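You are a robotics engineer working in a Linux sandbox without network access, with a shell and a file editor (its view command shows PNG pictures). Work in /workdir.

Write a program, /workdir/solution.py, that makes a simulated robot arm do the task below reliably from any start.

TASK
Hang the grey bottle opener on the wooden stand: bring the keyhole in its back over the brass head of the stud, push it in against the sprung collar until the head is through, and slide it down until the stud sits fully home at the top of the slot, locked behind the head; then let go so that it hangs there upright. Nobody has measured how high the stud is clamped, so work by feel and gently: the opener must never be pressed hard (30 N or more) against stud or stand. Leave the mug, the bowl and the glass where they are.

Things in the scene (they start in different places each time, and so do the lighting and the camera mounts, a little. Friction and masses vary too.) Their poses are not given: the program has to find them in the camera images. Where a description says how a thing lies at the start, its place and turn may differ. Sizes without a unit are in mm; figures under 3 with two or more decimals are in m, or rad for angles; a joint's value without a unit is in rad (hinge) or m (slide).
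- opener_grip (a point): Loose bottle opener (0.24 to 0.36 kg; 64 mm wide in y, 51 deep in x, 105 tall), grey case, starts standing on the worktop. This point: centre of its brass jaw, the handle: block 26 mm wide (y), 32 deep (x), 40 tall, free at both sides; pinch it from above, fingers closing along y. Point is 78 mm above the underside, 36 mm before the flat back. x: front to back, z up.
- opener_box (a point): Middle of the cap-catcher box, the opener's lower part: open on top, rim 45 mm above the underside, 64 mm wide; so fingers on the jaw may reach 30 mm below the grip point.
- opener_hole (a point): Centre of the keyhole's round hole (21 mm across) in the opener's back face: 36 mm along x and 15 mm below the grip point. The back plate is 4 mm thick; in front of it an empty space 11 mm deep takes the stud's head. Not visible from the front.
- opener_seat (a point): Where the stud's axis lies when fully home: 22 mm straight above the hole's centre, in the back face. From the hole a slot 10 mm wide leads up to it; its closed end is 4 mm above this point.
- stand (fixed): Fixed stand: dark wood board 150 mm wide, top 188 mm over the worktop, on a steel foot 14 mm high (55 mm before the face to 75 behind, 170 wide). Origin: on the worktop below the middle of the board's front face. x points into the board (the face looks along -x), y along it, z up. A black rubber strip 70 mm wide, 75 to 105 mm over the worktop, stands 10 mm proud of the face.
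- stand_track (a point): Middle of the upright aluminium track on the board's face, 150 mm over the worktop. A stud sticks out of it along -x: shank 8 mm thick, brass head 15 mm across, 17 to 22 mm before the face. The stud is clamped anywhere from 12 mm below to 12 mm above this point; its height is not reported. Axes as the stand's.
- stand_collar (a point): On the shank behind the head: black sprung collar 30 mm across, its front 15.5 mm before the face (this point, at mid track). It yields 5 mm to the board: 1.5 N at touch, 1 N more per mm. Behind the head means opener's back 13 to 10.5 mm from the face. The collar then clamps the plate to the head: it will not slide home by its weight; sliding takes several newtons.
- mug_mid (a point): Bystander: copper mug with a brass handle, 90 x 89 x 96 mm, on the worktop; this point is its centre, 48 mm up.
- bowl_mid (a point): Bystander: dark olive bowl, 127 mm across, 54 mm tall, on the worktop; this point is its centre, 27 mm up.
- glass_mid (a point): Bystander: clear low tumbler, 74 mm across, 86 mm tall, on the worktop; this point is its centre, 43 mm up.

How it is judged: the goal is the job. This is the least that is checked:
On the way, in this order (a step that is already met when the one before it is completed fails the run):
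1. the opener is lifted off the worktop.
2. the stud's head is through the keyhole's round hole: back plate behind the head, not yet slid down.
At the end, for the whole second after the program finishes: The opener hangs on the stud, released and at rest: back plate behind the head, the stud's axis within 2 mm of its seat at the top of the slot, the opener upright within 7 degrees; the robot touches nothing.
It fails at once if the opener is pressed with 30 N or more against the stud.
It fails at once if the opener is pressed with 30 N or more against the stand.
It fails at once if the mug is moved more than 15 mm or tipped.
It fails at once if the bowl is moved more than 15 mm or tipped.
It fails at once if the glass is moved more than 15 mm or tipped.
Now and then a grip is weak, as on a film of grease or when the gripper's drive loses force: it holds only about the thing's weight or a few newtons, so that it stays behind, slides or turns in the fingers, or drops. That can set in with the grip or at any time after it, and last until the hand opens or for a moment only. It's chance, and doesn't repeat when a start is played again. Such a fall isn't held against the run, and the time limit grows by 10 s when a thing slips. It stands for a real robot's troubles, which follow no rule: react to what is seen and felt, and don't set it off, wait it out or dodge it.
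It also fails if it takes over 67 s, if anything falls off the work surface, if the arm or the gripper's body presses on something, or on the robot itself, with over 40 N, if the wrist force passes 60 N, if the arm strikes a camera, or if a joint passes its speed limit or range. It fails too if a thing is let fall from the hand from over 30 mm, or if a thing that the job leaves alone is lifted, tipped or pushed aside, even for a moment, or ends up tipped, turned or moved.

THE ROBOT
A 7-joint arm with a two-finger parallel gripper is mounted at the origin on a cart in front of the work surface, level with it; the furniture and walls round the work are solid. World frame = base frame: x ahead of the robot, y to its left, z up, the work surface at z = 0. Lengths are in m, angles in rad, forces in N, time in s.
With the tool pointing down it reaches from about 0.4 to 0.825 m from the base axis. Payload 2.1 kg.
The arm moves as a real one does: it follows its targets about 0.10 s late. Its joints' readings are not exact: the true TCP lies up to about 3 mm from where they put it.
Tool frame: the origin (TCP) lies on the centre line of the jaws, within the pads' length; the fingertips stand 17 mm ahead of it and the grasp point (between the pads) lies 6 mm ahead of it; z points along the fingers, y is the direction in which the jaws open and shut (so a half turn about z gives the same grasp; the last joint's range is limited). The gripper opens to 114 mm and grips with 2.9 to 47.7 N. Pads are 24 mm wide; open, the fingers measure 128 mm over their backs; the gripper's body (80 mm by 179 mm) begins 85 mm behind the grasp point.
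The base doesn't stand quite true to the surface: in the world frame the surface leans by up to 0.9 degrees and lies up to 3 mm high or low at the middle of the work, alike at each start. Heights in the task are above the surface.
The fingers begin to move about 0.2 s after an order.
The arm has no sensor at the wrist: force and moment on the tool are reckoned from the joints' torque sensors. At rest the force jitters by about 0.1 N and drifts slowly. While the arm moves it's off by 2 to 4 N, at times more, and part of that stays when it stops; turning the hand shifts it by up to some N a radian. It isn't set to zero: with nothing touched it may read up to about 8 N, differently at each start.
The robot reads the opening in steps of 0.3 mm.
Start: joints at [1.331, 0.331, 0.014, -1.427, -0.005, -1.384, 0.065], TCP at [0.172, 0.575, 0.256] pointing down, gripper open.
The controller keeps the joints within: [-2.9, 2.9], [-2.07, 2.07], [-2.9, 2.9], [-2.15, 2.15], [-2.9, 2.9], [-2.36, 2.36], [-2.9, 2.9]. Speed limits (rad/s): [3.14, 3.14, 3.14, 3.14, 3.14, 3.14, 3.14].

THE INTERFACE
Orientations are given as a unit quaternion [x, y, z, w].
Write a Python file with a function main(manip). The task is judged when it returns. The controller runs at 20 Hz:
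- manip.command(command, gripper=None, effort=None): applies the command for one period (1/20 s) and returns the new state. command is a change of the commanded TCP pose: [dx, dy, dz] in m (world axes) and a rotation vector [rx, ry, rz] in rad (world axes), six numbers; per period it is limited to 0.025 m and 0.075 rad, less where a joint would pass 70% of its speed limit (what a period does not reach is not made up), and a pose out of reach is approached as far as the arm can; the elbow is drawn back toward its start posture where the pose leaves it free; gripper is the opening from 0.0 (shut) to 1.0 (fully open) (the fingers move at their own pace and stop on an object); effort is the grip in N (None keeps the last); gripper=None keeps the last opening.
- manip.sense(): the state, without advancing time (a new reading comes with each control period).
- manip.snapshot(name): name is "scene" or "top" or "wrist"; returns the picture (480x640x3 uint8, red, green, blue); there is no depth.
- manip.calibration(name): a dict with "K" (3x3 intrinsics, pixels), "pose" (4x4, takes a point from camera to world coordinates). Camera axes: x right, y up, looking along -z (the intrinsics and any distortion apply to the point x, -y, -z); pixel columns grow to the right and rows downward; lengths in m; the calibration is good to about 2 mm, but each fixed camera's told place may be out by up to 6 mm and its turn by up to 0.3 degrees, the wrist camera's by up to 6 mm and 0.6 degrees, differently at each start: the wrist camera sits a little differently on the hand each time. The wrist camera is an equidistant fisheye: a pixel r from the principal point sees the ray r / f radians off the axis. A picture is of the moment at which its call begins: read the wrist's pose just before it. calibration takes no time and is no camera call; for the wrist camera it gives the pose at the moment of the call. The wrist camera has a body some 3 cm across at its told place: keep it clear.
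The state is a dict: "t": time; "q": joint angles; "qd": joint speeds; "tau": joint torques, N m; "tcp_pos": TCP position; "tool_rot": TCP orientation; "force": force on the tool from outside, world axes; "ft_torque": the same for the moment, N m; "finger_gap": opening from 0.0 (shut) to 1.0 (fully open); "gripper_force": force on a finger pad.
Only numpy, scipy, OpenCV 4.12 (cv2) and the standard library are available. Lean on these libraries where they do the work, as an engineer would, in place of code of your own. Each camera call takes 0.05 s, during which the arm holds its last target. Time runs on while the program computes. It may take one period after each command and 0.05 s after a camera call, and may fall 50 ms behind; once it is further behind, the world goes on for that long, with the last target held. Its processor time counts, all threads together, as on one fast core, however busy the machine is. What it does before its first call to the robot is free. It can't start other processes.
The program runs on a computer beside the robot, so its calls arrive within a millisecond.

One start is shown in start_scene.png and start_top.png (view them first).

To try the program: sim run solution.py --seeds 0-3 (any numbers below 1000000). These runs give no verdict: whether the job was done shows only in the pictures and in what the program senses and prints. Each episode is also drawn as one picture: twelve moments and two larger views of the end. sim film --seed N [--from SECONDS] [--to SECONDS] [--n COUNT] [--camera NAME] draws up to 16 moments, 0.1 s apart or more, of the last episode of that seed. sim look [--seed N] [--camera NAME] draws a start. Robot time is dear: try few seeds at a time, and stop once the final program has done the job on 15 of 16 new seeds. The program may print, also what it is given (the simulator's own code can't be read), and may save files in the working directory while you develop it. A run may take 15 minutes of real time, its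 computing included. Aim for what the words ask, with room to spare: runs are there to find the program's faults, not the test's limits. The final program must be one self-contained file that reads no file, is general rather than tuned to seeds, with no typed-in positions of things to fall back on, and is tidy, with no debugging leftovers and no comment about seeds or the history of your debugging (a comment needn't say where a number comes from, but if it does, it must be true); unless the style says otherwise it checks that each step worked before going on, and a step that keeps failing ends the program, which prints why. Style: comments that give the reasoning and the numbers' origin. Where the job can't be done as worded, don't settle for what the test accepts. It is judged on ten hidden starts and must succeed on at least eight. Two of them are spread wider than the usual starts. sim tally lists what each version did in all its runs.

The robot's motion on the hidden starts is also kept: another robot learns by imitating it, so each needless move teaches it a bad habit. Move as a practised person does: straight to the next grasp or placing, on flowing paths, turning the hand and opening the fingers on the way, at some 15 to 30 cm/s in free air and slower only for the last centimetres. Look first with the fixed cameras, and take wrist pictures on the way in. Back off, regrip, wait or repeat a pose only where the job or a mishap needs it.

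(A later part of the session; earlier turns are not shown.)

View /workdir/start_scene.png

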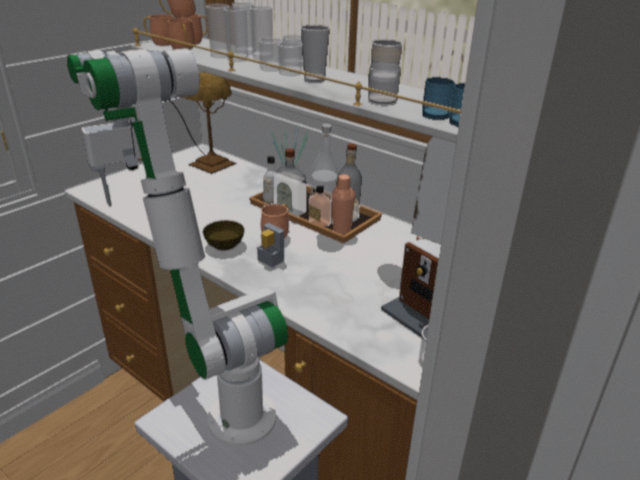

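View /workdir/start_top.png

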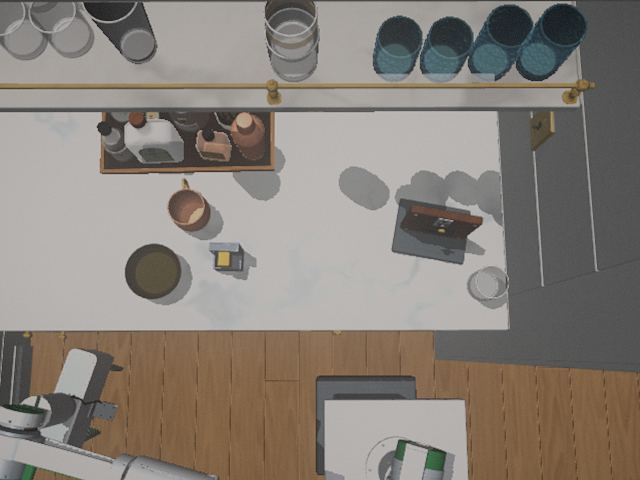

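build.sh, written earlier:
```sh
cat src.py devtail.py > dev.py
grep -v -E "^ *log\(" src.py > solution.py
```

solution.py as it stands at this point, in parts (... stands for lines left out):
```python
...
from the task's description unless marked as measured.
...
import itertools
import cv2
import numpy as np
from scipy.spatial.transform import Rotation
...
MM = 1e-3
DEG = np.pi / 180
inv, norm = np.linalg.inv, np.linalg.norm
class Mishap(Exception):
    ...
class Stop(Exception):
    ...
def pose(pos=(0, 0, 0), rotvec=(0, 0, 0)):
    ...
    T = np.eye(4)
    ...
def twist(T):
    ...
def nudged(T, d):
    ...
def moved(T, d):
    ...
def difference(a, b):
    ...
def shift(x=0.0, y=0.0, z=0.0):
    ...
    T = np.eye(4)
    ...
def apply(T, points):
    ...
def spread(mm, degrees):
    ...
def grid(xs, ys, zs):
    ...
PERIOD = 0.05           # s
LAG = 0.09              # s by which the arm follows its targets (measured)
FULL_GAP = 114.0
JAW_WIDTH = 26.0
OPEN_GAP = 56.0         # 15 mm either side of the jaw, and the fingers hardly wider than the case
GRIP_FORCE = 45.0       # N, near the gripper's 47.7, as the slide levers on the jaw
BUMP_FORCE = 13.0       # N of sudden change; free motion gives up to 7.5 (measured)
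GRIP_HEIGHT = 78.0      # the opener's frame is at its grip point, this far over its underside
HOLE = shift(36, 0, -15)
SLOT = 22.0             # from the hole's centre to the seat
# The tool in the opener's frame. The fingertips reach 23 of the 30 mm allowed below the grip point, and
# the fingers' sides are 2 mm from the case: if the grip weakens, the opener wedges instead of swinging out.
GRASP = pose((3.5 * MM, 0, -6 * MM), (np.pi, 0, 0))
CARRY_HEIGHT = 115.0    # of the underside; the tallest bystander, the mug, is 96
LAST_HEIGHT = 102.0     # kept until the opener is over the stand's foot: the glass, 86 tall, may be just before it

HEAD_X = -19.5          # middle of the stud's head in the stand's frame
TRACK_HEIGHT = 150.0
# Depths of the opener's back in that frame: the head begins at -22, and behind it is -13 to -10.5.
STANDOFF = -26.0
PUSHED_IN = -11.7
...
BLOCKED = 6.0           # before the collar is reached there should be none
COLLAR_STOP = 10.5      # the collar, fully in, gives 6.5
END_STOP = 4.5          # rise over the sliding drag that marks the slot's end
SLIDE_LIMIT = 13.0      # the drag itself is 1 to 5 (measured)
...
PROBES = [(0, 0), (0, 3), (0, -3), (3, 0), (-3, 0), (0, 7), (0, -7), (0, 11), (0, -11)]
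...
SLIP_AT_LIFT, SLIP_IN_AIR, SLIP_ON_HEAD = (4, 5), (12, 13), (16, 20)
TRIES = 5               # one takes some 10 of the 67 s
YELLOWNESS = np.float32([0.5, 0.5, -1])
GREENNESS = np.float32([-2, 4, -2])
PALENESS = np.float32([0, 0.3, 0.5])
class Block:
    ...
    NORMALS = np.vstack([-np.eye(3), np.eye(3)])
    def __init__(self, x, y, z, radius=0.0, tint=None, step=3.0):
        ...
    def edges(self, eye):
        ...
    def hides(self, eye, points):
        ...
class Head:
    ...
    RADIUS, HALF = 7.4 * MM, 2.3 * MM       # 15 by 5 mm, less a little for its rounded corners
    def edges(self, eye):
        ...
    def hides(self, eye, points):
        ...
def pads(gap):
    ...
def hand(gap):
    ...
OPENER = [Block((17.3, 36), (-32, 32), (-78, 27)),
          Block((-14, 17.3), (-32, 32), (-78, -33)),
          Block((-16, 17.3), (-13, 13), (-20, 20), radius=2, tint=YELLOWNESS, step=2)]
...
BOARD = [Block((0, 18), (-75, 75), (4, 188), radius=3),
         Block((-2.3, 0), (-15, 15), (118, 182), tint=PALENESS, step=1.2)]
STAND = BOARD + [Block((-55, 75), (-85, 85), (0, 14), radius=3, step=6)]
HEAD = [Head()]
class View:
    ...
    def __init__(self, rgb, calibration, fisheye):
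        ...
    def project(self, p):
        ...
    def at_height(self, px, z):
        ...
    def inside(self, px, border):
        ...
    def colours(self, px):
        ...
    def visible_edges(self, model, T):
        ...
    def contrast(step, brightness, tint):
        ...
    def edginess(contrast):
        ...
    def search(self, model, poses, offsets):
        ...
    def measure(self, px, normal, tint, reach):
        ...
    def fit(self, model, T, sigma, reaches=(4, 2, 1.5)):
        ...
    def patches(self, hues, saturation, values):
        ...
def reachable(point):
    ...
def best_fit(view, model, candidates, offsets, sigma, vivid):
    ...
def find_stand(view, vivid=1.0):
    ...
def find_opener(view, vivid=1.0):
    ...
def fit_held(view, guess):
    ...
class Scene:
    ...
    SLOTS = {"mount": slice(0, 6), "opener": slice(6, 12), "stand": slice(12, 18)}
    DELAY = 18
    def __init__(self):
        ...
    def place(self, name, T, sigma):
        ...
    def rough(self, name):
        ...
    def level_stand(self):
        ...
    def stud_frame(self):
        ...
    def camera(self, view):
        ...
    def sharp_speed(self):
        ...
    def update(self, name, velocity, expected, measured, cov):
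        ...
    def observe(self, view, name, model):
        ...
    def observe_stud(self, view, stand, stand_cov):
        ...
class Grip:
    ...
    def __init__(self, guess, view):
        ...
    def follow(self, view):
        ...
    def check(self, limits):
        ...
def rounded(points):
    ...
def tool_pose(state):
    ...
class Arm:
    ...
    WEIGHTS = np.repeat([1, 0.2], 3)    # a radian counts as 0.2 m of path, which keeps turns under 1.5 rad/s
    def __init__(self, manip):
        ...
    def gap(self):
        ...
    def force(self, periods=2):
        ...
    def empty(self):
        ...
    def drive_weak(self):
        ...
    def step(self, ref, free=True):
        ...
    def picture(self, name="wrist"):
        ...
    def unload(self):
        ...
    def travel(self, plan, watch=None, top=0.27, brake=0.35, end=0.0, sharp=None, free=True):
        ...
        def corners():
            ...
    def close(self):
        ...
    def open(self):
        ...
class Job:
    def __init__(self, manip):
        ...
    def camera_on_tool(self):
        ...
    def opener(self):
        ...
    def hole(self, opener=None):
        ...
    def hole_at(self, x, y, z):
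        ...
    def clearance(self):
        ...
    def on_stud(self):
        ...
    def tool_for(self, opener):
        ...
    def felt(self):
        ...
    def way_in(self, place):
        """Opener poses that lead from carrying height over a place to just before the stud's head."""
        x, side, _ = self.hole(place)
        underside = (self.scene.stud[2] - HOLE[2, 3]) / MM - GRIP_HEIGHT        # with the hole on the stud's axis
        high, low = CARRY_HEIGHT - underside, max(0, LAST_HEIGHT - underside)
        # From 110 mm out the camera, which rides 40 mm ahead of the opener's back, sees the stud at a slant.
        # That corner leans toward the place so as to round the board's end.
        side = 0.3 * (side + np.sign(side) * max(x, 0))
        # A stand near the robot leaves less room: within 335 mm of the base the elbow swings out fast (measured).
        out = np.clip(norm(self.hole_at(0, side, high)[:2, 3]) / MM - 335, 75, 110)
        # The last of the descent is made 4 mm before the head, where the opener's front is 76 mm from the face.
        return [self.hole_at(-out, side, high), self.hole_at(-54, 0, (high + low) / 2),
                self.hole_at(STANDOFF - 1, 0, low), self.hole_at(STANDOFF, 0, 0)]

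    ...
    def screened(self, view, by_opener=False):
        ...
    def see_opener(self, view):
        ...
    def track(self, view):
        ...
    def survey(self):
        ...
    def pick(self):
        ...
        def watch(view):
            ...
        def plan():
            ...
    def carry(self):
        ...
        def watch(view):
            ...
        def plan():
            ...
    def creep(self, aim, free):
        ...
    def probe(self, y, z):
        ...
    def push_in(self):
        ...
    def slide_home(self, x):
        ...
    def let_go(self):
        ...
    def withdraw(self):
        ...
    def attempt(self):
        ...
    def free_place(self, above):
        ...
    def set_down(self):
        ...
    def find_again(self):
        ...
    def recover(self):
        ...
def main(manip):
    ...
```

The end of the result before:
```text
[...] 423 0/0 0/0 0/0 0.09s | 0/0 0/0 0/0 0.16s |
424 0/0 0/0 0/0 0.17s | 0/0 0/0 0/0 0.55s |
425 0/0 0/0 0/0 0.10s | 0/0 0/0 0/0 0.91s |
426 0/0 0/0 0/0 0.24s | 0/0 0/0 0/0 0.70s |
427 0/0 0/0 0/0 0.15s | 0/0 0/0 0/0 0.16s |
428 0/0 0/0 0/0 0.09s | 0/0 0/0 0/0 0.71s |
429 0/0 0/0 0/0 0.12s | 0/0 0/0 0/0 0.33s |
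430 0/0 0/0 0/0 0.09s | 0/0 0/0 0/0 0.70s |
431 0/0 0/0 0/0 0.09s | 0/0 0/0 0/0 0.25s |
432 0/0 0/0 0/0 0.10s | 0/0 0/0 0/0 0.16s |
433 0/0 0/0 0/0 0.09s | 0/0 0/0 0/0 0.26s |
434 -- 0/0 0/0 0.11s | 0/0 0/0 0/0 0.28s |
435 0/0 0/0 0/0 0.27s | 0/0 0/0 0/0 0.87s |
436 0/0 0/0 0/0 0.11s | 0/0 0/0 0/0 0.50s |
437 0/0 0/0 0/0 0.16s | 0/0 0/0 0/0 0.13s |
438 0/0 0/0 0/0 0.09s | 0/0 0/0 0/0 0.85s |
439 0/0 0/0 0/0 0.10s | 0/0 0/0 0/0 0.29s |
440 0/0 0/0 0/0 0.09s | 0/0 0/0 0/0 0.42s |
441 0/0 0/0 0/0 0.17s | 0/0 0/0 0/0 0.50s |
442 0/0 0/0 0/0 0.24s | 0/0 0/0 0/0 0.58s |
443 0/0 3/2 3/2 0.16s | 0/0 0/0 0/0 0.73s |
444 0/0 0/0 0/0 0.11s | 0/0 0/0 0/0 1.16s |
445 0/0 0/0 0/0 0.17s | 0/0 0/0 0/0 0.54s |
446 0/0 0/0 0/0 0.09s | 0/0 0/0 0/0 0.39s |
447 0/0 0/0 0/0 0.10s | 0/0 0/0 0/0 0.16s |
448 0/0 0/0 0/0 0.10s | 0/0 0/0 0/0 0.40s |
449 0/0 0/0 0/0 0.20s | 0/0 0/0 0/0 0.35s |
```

```bash
cd /workdir && for s in 314 444 434 308 418; do sim run dev.py --seeds $s | grep -v -E "printed|run$"; done; sim tally | tail -1
```

```text
seed 314: ran (12.25 s, 0.6 s of it while the program computed)
  peaks (forces smoothed over 0.04 s; joint_speed as a share of its limit): {'wrist_N': 10.63, 'joint_speed': 0.23}
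    The opener hangs on the stud.
    0.2023
    9.45 ! stop -22.42 8.73 2.25 -11.06 6.15
    10.45 hung [-12.3  -1.8 -21.4] 2.90 [True, True, True]
seed 314 drawn, picture: /workdir/pics/film_88_314.png
seed 444: ran (12.49 s, 0.39 s of it while the program computed)
  peaks (forces smoothed over 0.04 s; joint_speed as a share of its limit): {'wrist_N': 11.65, 'joint_speed': 0.38}
    The opener hangs on the stud.
    0.1819
    9.99 ! stop -21.37 8.83 3.37 -11.42 6.95
    10.99 hung [-13.1  -0.2 -23. ] 1.24 [True, True, True]
seed 444 drawn, picture: /workdir/pics/film_89_444.png
seed 434: ran (12.29 s, 0.44 s of it while the program computed)
  peaks (forces smoothed over 0.04 s; joint_speed as a share of its limit): {'wrist_N': 10.1, 'joint_speed': 0.25}
    The opener hangs on the stud.
    0.1985
    9.62 ! stop -21.99 6.26 1.01 -10.88 8.30
    10.62 hung [-12.6  -1.  -22.7] 1.01 [True, True, True]
seed 434 drawn, picture: /workdir/pics/film_90_434.png
seed 308: ran (12.02 s, 0.67 s of it while the program computed)
  peaks (forces smoothed over 0.04 s; joint_speed as a share of its limit): {'wrist_N': 9.69, 'joint_speed': 0.21}
    The opener hangs on the stud.
    0.1753
    9.19 ! stop -22.00 9.01 2.85 -11.07 6.22
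    10.19 hung [-12.6  -0.3 -22.6] 1.20 [True, True, True]
seed 308 drawn, picture: /workdir/pics/film_91_308.png
seed 418: ran (11.69 s, 0.44 s of it while the program computed)
  peaks (forces smoothed over 0.04 s; joint_speed as a share of its limit): {'wrist_N': 10.03, 'joint_speed': 0.23}
    The opener hangs on the stud.
    0.2010
    9.10 ! stop -21.96 6.55 0.92 -10.88 6.04
    10.10 hung [-12.8  -0.8 -22.7] 0.68 [True, True, True]
seed 418 drawn, picture: /workdir/pics/film_92_418.png
The program as it stands hasn't run.
```

```bash
cd /workdir && sim tally | tail -3; for k in 0.2023 0.1819 0.1985 0.1753; do echo == $k; grep stud data/run_$k.txt | tail -1; grep creep data/run_$k.txt | head -22 | awk 'NR<4||NR%2'; done
cat > t12.py <<'E'
import pickle,sys,numpy as np,re
from dev import *
for k in sys.argv[1:]:
    d=pickle.load(open('data/run_%s.pkl'%k,'rb'))
    L=[l for l in open('data/run_%s.txt'%k) if ' creep ' in l]; t0=float(L[0].split()[0])
    S=[x for x in d['steps'] if t0-1.0<x[0]['t']<t0-0.02]; end=S[-1][1]
    print(k,' '.join('(%.1f,%.1f)'%tuple(((inv(end)@tool_pose(s))[[0,2],3]*(1e3,-1e3))) for s,r,t in S))
E
python3 t12.py 0.2023 0.1819 0.1985 0.1753
```

View /workdir/pics/film_89_444.png

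```text
version 21, solution.py: 16 runs, on seeds 300-315; peak wrist force 19 N, highest fall 0 mm, largest shift of a thing to be left alone 42 mm
version 22, dev.py: 5 runs, on seeds 308,314,418,434,444; peak wrist force 12 N, highest fall 0 mm, largest shift of a thing to be left alone 0 mm
The program as it stands hasn't run.
== 0.2023
5.55 stud 0.85 1.00 [-19.7  -0.1 144.5] 0.55
6.35 creep [-26.   0.   0.] [-24.6   0.5   0.1] [ 0.8 -0.   1.1]
6.40 creep [-25.   0.   0.] [-24.7   0.3  -0.3] [0.6 0.2 0.8]
6.45 creep [-24.   0.   0.] [-24.4   0.3  -0.6] [0.3 0.1 0.6]
6.60 creep [-22.   0.   0.] [-23.6  -0.2  -1.3] [0.4 0.2 0.2]
6.70 creep [-22.   0.   0.] [-23.2  -0.4  -1.8] [0.  0.8 1.1]
6.85 creep [-22.   0.   0.] [-22.4  -0.3  -2.1] [0.2 0.3 1.1]
6.95 creep [-20.   0.   0.] [-21.5  -0.1  -1.6] [1.  0.2 0.5]
7.10 creep [-18.   0.   0.] [-18.1   0.   -0. ] [0.3 1.2 0.1]
7.20 creep [-16.   0.   0.] [-17.    0.1   0.7] [-1.7  0.4  0.3]
7.35 creep [-14.   0.   0.] [-15.3   0.1   1.5] [-1.5 -0.4  0.4]
7.45 creep [-12.   0.   0.] [-14.1   0.1   1.3] [-2.7  0.2  1.3]
7.60 creep [-10.4   0.    0. ] [-12.3   0.1   0.7] [-4.   0.9  2. ]
== 0.1819
5.49 stud 0.83 1.00 [-19.4  -0.3 138.1] 0.60
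6.49 creep [-26.   0.   0.] [-24.5  -3.5  -0.1] [ 0.3 -1.   0.5]
6.54 creep [-26.   0.   0.] [-24.9  -2.5  -2.2] [ 0.7 -1.1  1.3]
6.59 creep [-26.   0.   0.] [-24.9  -2.2  -2.6] [ 1.4 -1.3  0.9]
6.74 creep [-26.   0.   0.] [-24.9  -1.6  -2.1] [ 0.6 -1.8  0.2]
6.84 creep [-26.   0.   0.] [-25.   -1.1  -0.9] [-0.  -1.3 -0.7]
6.99 creep [-25.   0.   0.] [-25.   -0.7  -0.2] [ 0.9 -0.6 -0.7]
7.09 creep [-23.   0.   0.] [-24.6  -0.1  -0.2] [ 1.6 -0.8 -0.8]
7.24 creep [-21.   0.   0.] [-23.7   0.6  -1. ] [ 0.  -2.2 -1.1]
7.34 creep [-20.   0.   0.] [-21.8   0.9  -0.7] [-0.8 -2.  -1. ]
7.49 creep [-18.   0.   0.] [-19.7  -0.   -0.2] [-0.8 -1.3 -0.6]
7.59 creep [-16.   0.   0.] [-16.5  -0.8   0.8] [-1.3 -1.3 -0.4]
7.74 creep [-14.   0.   0.] [-15.8  -0.2   1.2] [-1.7 -1.   0.2]
== 0.1985
5.33 stud 0.85 1.00 [-19.7  -0.1 143.6] 0.56
6.12 creep [-26.   0.   0.] [-25.8   0.4  -0.2] [-0.   0.2 -0.7]
6.17 creep [-25.   0.   0.] [-26.5  -0.   -0.7] [-0.7  0.8 -0.4]
6.22 creep [-24.   0.   0.] [-25.7   0.   -0.8] [-0.4  1.7 -0.1]
6.38 creep [-23.   0.   0.] [-23.7  -0.6  -2. ] [-0.1  2.   0.2]
6.47 creep [-23.   0.   0.] [-23.6  -0.7  -2.3] [-0.6  1.1  0.6]
6.62 creep [-23.   0.   0.] [-23.5  -0.4  -2.7] [-0.7  0.8 -0.2]
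6.72 creep [-23.   0.   0.] [-23.2  -0.2  -1.9] [-0.6 -0.2 -1.4]
6.88 creep [-23.   0.   0.] [-22.5   0.1  -0.2] [-1.4 -1.3 -3.1]
6.97 creep [-21.   0.   0.] [-22.5   0.1   0.3] [-1.4 -1.  -3.2]
7.12 creep [-19.   0.   0.] [-19.1   0.4   1.9] [-1.  -1.2 -2.7]
7.22 creep [-17.   0.   0.] [-18.    0.3   2.4] [-1.6 -0.9 -2.6]
7.38 creep [-15.   0.   0.] [-15.6   0.3   1.9] [-2.1 -0.3 -2.2]
== 0.1753
5.64 stud 0.85 0.83 [-19.6  -0.2 159.8] 0.53
6.44 creep [-25.   0.   0.] [-24.7   0.3   0.4] [0.5 1.  0.7]
6.49 creep [-24.   0.   0.] [-25.    0.1   0.1] [0.8 1.3 0.6]
6.54 creep [-23.   0.   0.] [-25.4   0.   -0.5] [0.4 1.2 0.1]
6.69 creep [-21.   0.   0.] [-22.8  -0.1  -0.7] [-1.3  1.  -0.2]
6.79 creep [-19.   0.   0.] [-21.1  -0.2  -0.4] [-1.3 -0.2 -0.4]
6.94 creep [-17.   0.   0.] [-17.4  -0.2  -0.1] [-1.1  0.3 -0. ]
7.04 creep [-15.   0.   0.] [-16.2  -0.2  -0. ] [-0.7  0.9  0.7]
7.19 creep [-13.   0.   0.] [-15.   -0.3  -0.6] [-0.9  0.8  1.2]
7.29 creep [-11.   0.   0.] [-13.8  -0.3  -0.7] [-3.8  0.3  1.2]
7.44 creep [-9.8  0.   0. ] [-12.1  -0.4  -0.8] [-6.  -0.3  0.9]
7.54 creep [-9.7  0.2 -3. ] [-11.6  -0.5  -1.5] [-6.9  0.6  0.9]
7.69 creep [-9.8  0.6 -5.2] [-10.6  -0.6  -2.8] [-8.3  0.3  0.8]
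0.2023 (-44.3,28.8) (-41.0,28.0) (-37.7,27.4) (-30.3,26.1) (-27.1,25.9) (-23.5,24.9) (-18.6,24.0) (-6.1,21.5) (-3.4,20.2) (-1.3,17.3) (0.7,14.3) (3.8,10.0) (3.6,7.9) (2.9,5.3) (1.9,3.0)
0.1819 (-42.1,35.0) (-40.2,34.6) (-34.3,33.2) (-28.1,32.5) (-18.0,30.8) (-15.5,30.0) (-11.2,28.0) (-5.5,25.6) (1.6,19.4) (2.1,17.6) (3.5,14.6) (3.4,11.4) (2.2,5.5) (1.5,3.6) (1.5,1.5) (1.5,-0.2)
0.1985 (-54.8,31.5) (-50.9,30.5) (-48.1,29.3) (-43.6,28.4) (-32.0,27.1) (-27.7,26.8) (-23.5,25.8) (-19.2,24.7) (-5.7,21.7) (-3.8,20.4) (-1.9,17.3) (-0.0,14.4) (3.0,10.0) (3.7,8.0) (3.3,5.3) (2.4,2.9)
0.1753 (-57.6,13.2) (-53.9,13.5) (-50.7,13.1) (-47.5,12.9) (-37.4,12.1) (-35.0,12.1) (-32.8,11.0) (-28.2,10.1) (-18.0,8.5) (-15.4,8.2) (-13.2,7.2) (-9.9,6.1) (-2.6,4.2) (0.2,3.6) (1.2,2.4) (1.4,1.2)
```

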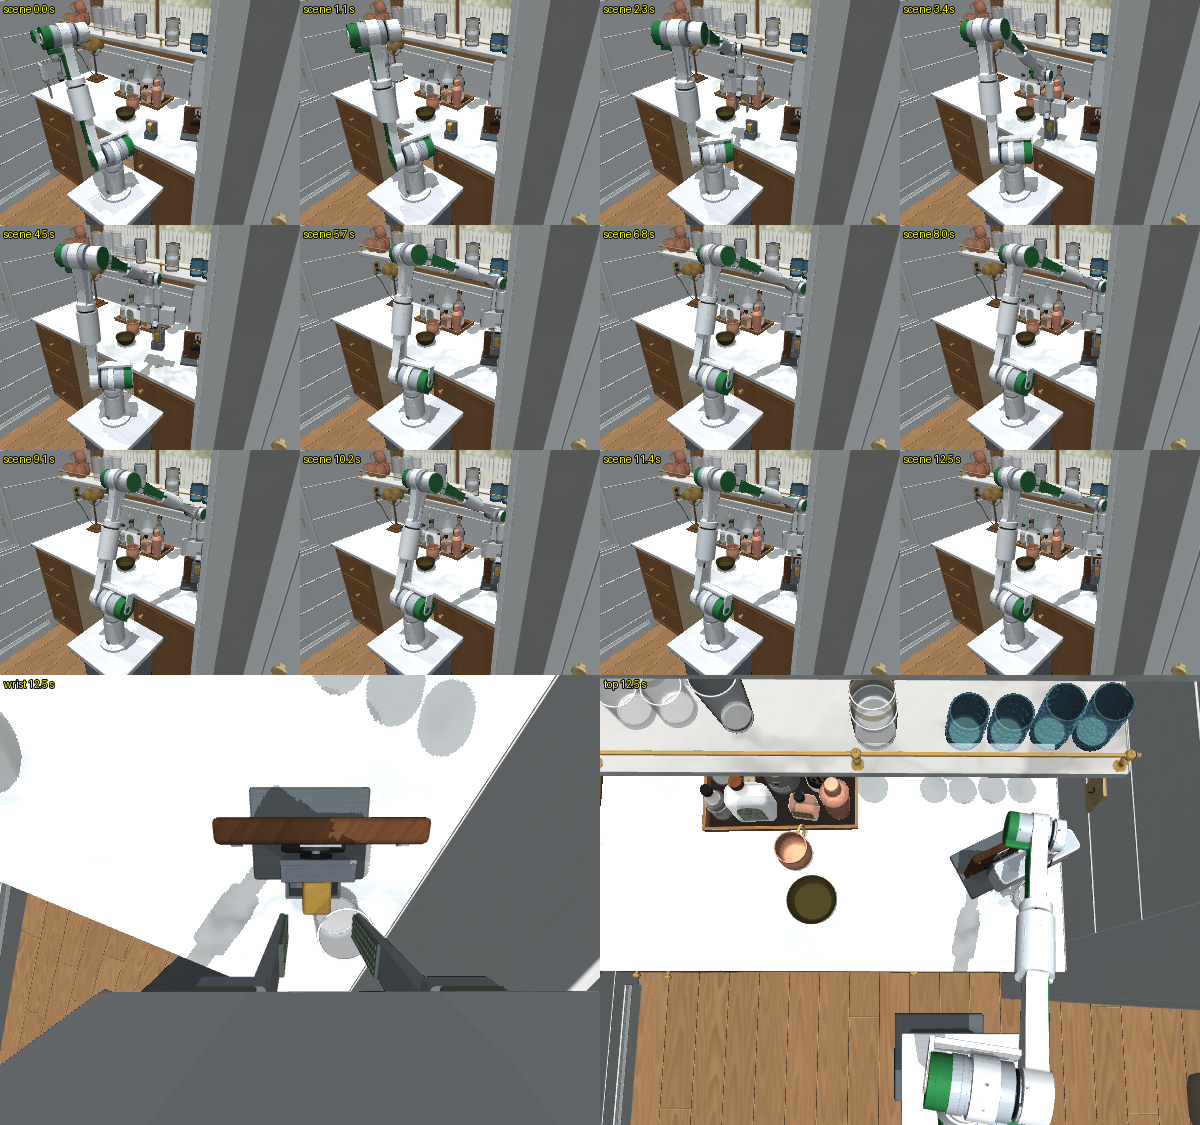

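```bash
cd /workdir && python3 - <<'E'
s=open('src.py').read()
s=s.replace("""        # The last of the descent is made 4 mm before the head, where the opener's front is 76 mm from the face.
""","""        # The last of the descent is made 6 to 4 mm before the head, which the arm's overshoot of up to 4 mm
        # (measured) just allows. The opener's front is then 76 mm from the face, 21 beyond the stand's foot.
""")
s=s.replace("self.hole_at(STANDOFF - 1, 0, low)","self.hole_at(STANDOFF - 2, 0, low)")
s=s.replace("# kept until the opener is over the stand's foot: the glass, 86 tall, may be just before it","# kept until just before the stud: the glass, 86 tall, may be close to the stand's foot")
open('src.py','w').write(s)
E
sh build.sh; awk 'length>120' solution.py; sim run solution.py --seeds 500-507 | grep -v -E "drawn|printed"; sim tally | tail -1
```

```text
seed 500: ran (11.11 s, 0.06 s of it while the program computed)
  peaks (forces smoothed over 0.04 s; joint_speed as a share of its limit): {'wrist_N': 11.28, 'joint_speed': 0.23}
    The opener hangs on the stud.
seed 501: ran (11.68 s, 0.08 s of it while the program computed)
  peaks (forces smoothed over 0.04 s; joint_speed as a share of its limit): {'wrist_N': 8.58, 'joint_speed': 0.22}
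    The opener hangs on the stud.
seed 502: ran (12.11 s, 0.21 s of it while the program computed)
  peaks (forces smoothed over 0.04 s; joint_speed as a share of its limit): {'wrist_N': 10.87, 'joint_speed': 0.22}
    The opener hangs on the stud.
seed 503: ran (11.9 s, 0.25 s of it while the program computed)
  peaks (forces smoothed over 0.04 s; joint_speed as a share of its limit): {'wrist_N': 10.52, 'joint_speed': 0.33}
    The opener hangs on the stud.
seed 504: ran (11.69 s, 0.09 s of it while the program computed)
  peaks (forces smoothed over 0.04 s; joint_speed as a share of its limit): {'wrist_N': 9.67, 'joint_speed': 0.22}
    The opener hangs on the stud.
seed 505: ran (11.32 s, 0.07 s of it while the program computed)
  peaks (forces smoothed over 0.04 s; joint_speed as a share of its limit): {'wrist_N': 10.16, 'joint_speed': 0.24}
    The opener hangs on the stud.
seed 506: ran (11.36 s, 0.11 s of it while the program computed)
  peaks (forces smoothed over 0.04 s; joint_speed as a share of its limit): {'wrist_N': 10.1, 'joint_speed': 0.22}
    The opener hangs on the stud.
seed 507: ran (11.25 s)
  peaks (forces smoothed over 0.04 s; joint_speed as a share of its limit): {'wrist_N': 11.43, 'joint_speed': 0.25}
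    The opener hangs on the stud.
8 run
version 23, solution.py as it stands: 8 runs, on seeds 500-507; peak wrist force 11 N, highest fall 0 mm, largest shift of a thing to be left alone 0 mm
```

```bash
cd /workdir && sim run solution.py --seeds 508-515 | grep -v -E "drawn|printed"; sim tally | tail -1
python3 - <<'E'
import cv2,glob,os,numpy as np
T=[]
for s in range(500,516):
    f=max(glob.glob('pics/film_*_%d.png'%s),key=os.path.getmtime); im=cv2.imread(f)
    t=np.hstack([im[745:955,190:450],cv2.resize(im[755:1005,680:1100],(353,210))]); cv2.putText(t,str(s),(3,16),0,.6,(0,0,255),2); T.append(t)
T+= [T[0]*0]*2
cv2.imwrite('m.png',np.vstack([np.hstack(T[i:i+3]) for i in range(0,18,3)]))
E
```

View /workdir/m.png

```text
seed 508: ran (10.79 s, 0.19 s of it while the program computed)
  peaks (forces smoothed over 0.04 s; joint_speed as a share of its limit): {'wrist_N': 11.61, 'joint_speed': 0.27}
    The opener hangs on the stud.
seed 509: ran (11.48 s, 0.13 s of it while the program computed)
  peaks (forces smoothed over 0.04 s; joint_speed as a share of its limit): {'wrist_N': 9.03, 'joint_speed': 0.27}
    The opener hangs on the stud.
seed 510: ran (12.27 s, 0.07 s of it while the program computed)
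  peaks (forces smoothed over 0.04 s; joint_speed as a share of its limit): {'wrist_N': 10.27, 'joint_speed': 0.36}
    The opener hangs on the stud.
seed 511: ran (12.71 s, 0.26 s of it while the program computed)
  peaks (forces smoothed over 0.04 s; joint_speed as a share of its limit): {'wrist_N': 10.97, 'joint_speed': 0.29}
    The opener hangs on the stud.
seed 512: ran (11.6 s, 0.15 s of it while the program computed)
  peaks (forces smoothed over 0.04 s; joint_speed as a share of its limit): {'wrist_N': 12.1, 'joint_speed': 0.23}
    The opener hangs on the stud.
seed 513: ran (12.02 s, 0.07 s of it while the program computed)
  peaks (forces smoothed over 0.04 s; joint_speed as a share of its limit): {'wrist_N': 10.3, 'joint_speed': 0.24}
    The opener hangs on the stud.
seed 514: ran (11.31 s, 0.11 s of it while the program computed)
  peaks (forces smoothed over 0.04 s; joint_speed as a share of its limit): {'wrist_N': 9.09, 'joint_speed': 0.24}
    The opener hangs on the stud.
seed 515: ran (11.37 s, 0.07 s of it while the program computed)
  peaks (forces smoothed over 0.04 s; joint_speed as a share of its limit): {'wrist_N': 11.48, 'joint_speed': 0.25}
    The opener hangs on the stud.
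8 run
version 23, solution.py as it stands: 16 runs, on seeds 500-515; peak wrist force 12 N, highest fall 0 mm, largest shift of a thing to be left alone 0 mm
```

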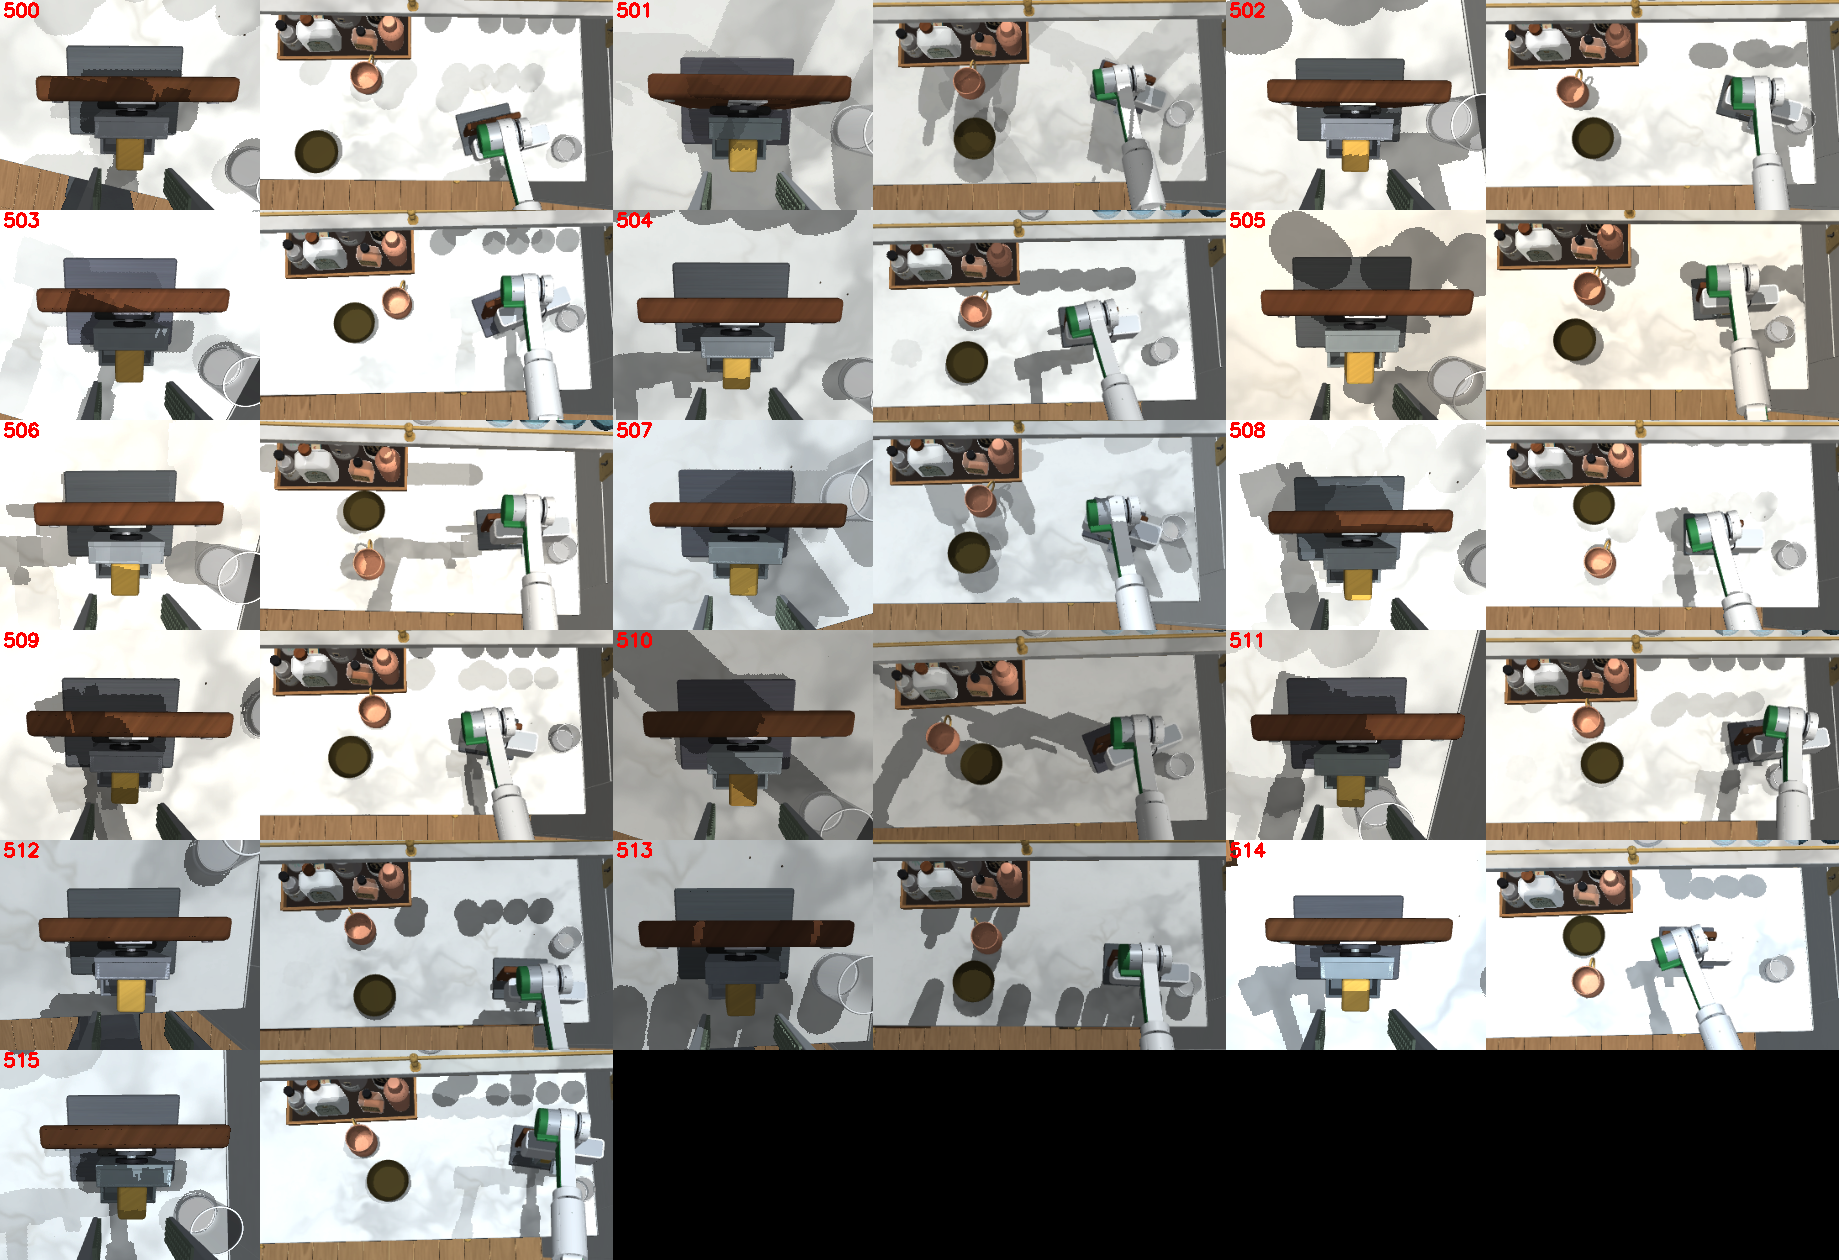

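```bash
cd /workdir && grep -n -E "\blog\(|_M\b|seed|open\(['\"]|pickle|FAULT|BIAS" solution.py; grep -n "^import\|^from" solution.py; python3 -c "import solution; print('imports ok')"; sed -n '/def way_in/,/# -- looking/p;/def set_down/,/def find_again/p' solution.py; sim tally | tail -1
```

```text
15:from the task's description unless marked as measured.
17:import itertools
19:import cv2
20:import numpy as np
21:from scipy.spatial.transform import Rotation
imports ok
    def way_in(self, place):
        """Opener poses that lead from carrying height over a place to just before the stud's head."""
        x, side, _ = self.hole(place)
        underside = (self.scene.stud[2] - HOLE[2, 3]) / MM - GRIP_HEIGHT        # with the hole on the stud's axis
        high, low = CARRY_HEIGHT - underside, max(0, LAST_HEIGHT - underside)
        # From 110 mm out the camera, which rides 40 mm ahead of the opener's back, sees the stud at a slant.
        # That corner leans toward the place so as to round the board's end.
        side = 0.3 * (side + np.sign(side) * max(x, 0))
        # A stand near the robot leaves less room: within 335 mm of the base the elbow swings out fast (measured).
        out = np.clip(norm(self.hole_at(0, side, high)[:2, 3]) / MM - 335, 75, 110)
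        # The last of the descent is made 6 to 4 mm before the head, which the arm's overshoot of up to 4 mm
        # (measured) just allows. The opener's front is then 76 mm from the face, 21 beyond the stand's foot.
        return [self.hole_at(-out, side, high), self.hole_at(-54, 0, (high + low) / 2),
                self.hole_at(STANDOFF - 2, 0, low), self.hole_at(STANDOFF, 0, 0)]

    # -- looking
    def set_down(self):
        """Stand the held opener on the worktop, leaving the stand by the way it came."""
        arm = self.arm
        x, y, z = self.hole()
        corners = []
        if norm((self.opener() - self.stood)[:2, 3]) < 25 * MM:
            place = self.stood
        elif x > -90 and abs(y) < 60:
            if x > STANDOFF:    # off the head gently, by the middle of the hole if it is through
                off = [self.hole_at(x, 0, 0)] if x > -20 and z < -2 else []
                off.append(self.hole_at(STANDOFF - 1, y, 0 if x > -20 else z))
                arm.travel(lambda: [self.tool_for(T) for T in off], self.track, top=0.03, free=False)
            corners = self.way_in(self.home)[2 if x > -45 else 1::-1]
            place = self.free_place(corners[-1])
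        else:
            place = self.free_place(self.opener())
        corners += [place @ shift(z=(inv(place) @ (corners[-1] if corners else self.opener()))[2, 3] / MM), place]
        # If it cannot be seen, it may hang lower than is thought.
        arm.travel(lambda: [self.tool_for(T) for T in corners], self.track,
                   top=0.04 if self.grip.unseen else 0.22, brake=0.2)

    def find_again(self):
version 23, solution.py as it stands: 16 runs, on seeds 500-515; peak wrist force 12 N, highest fall 0 mm, largest shift of a thing to be left alone 0 mm
```

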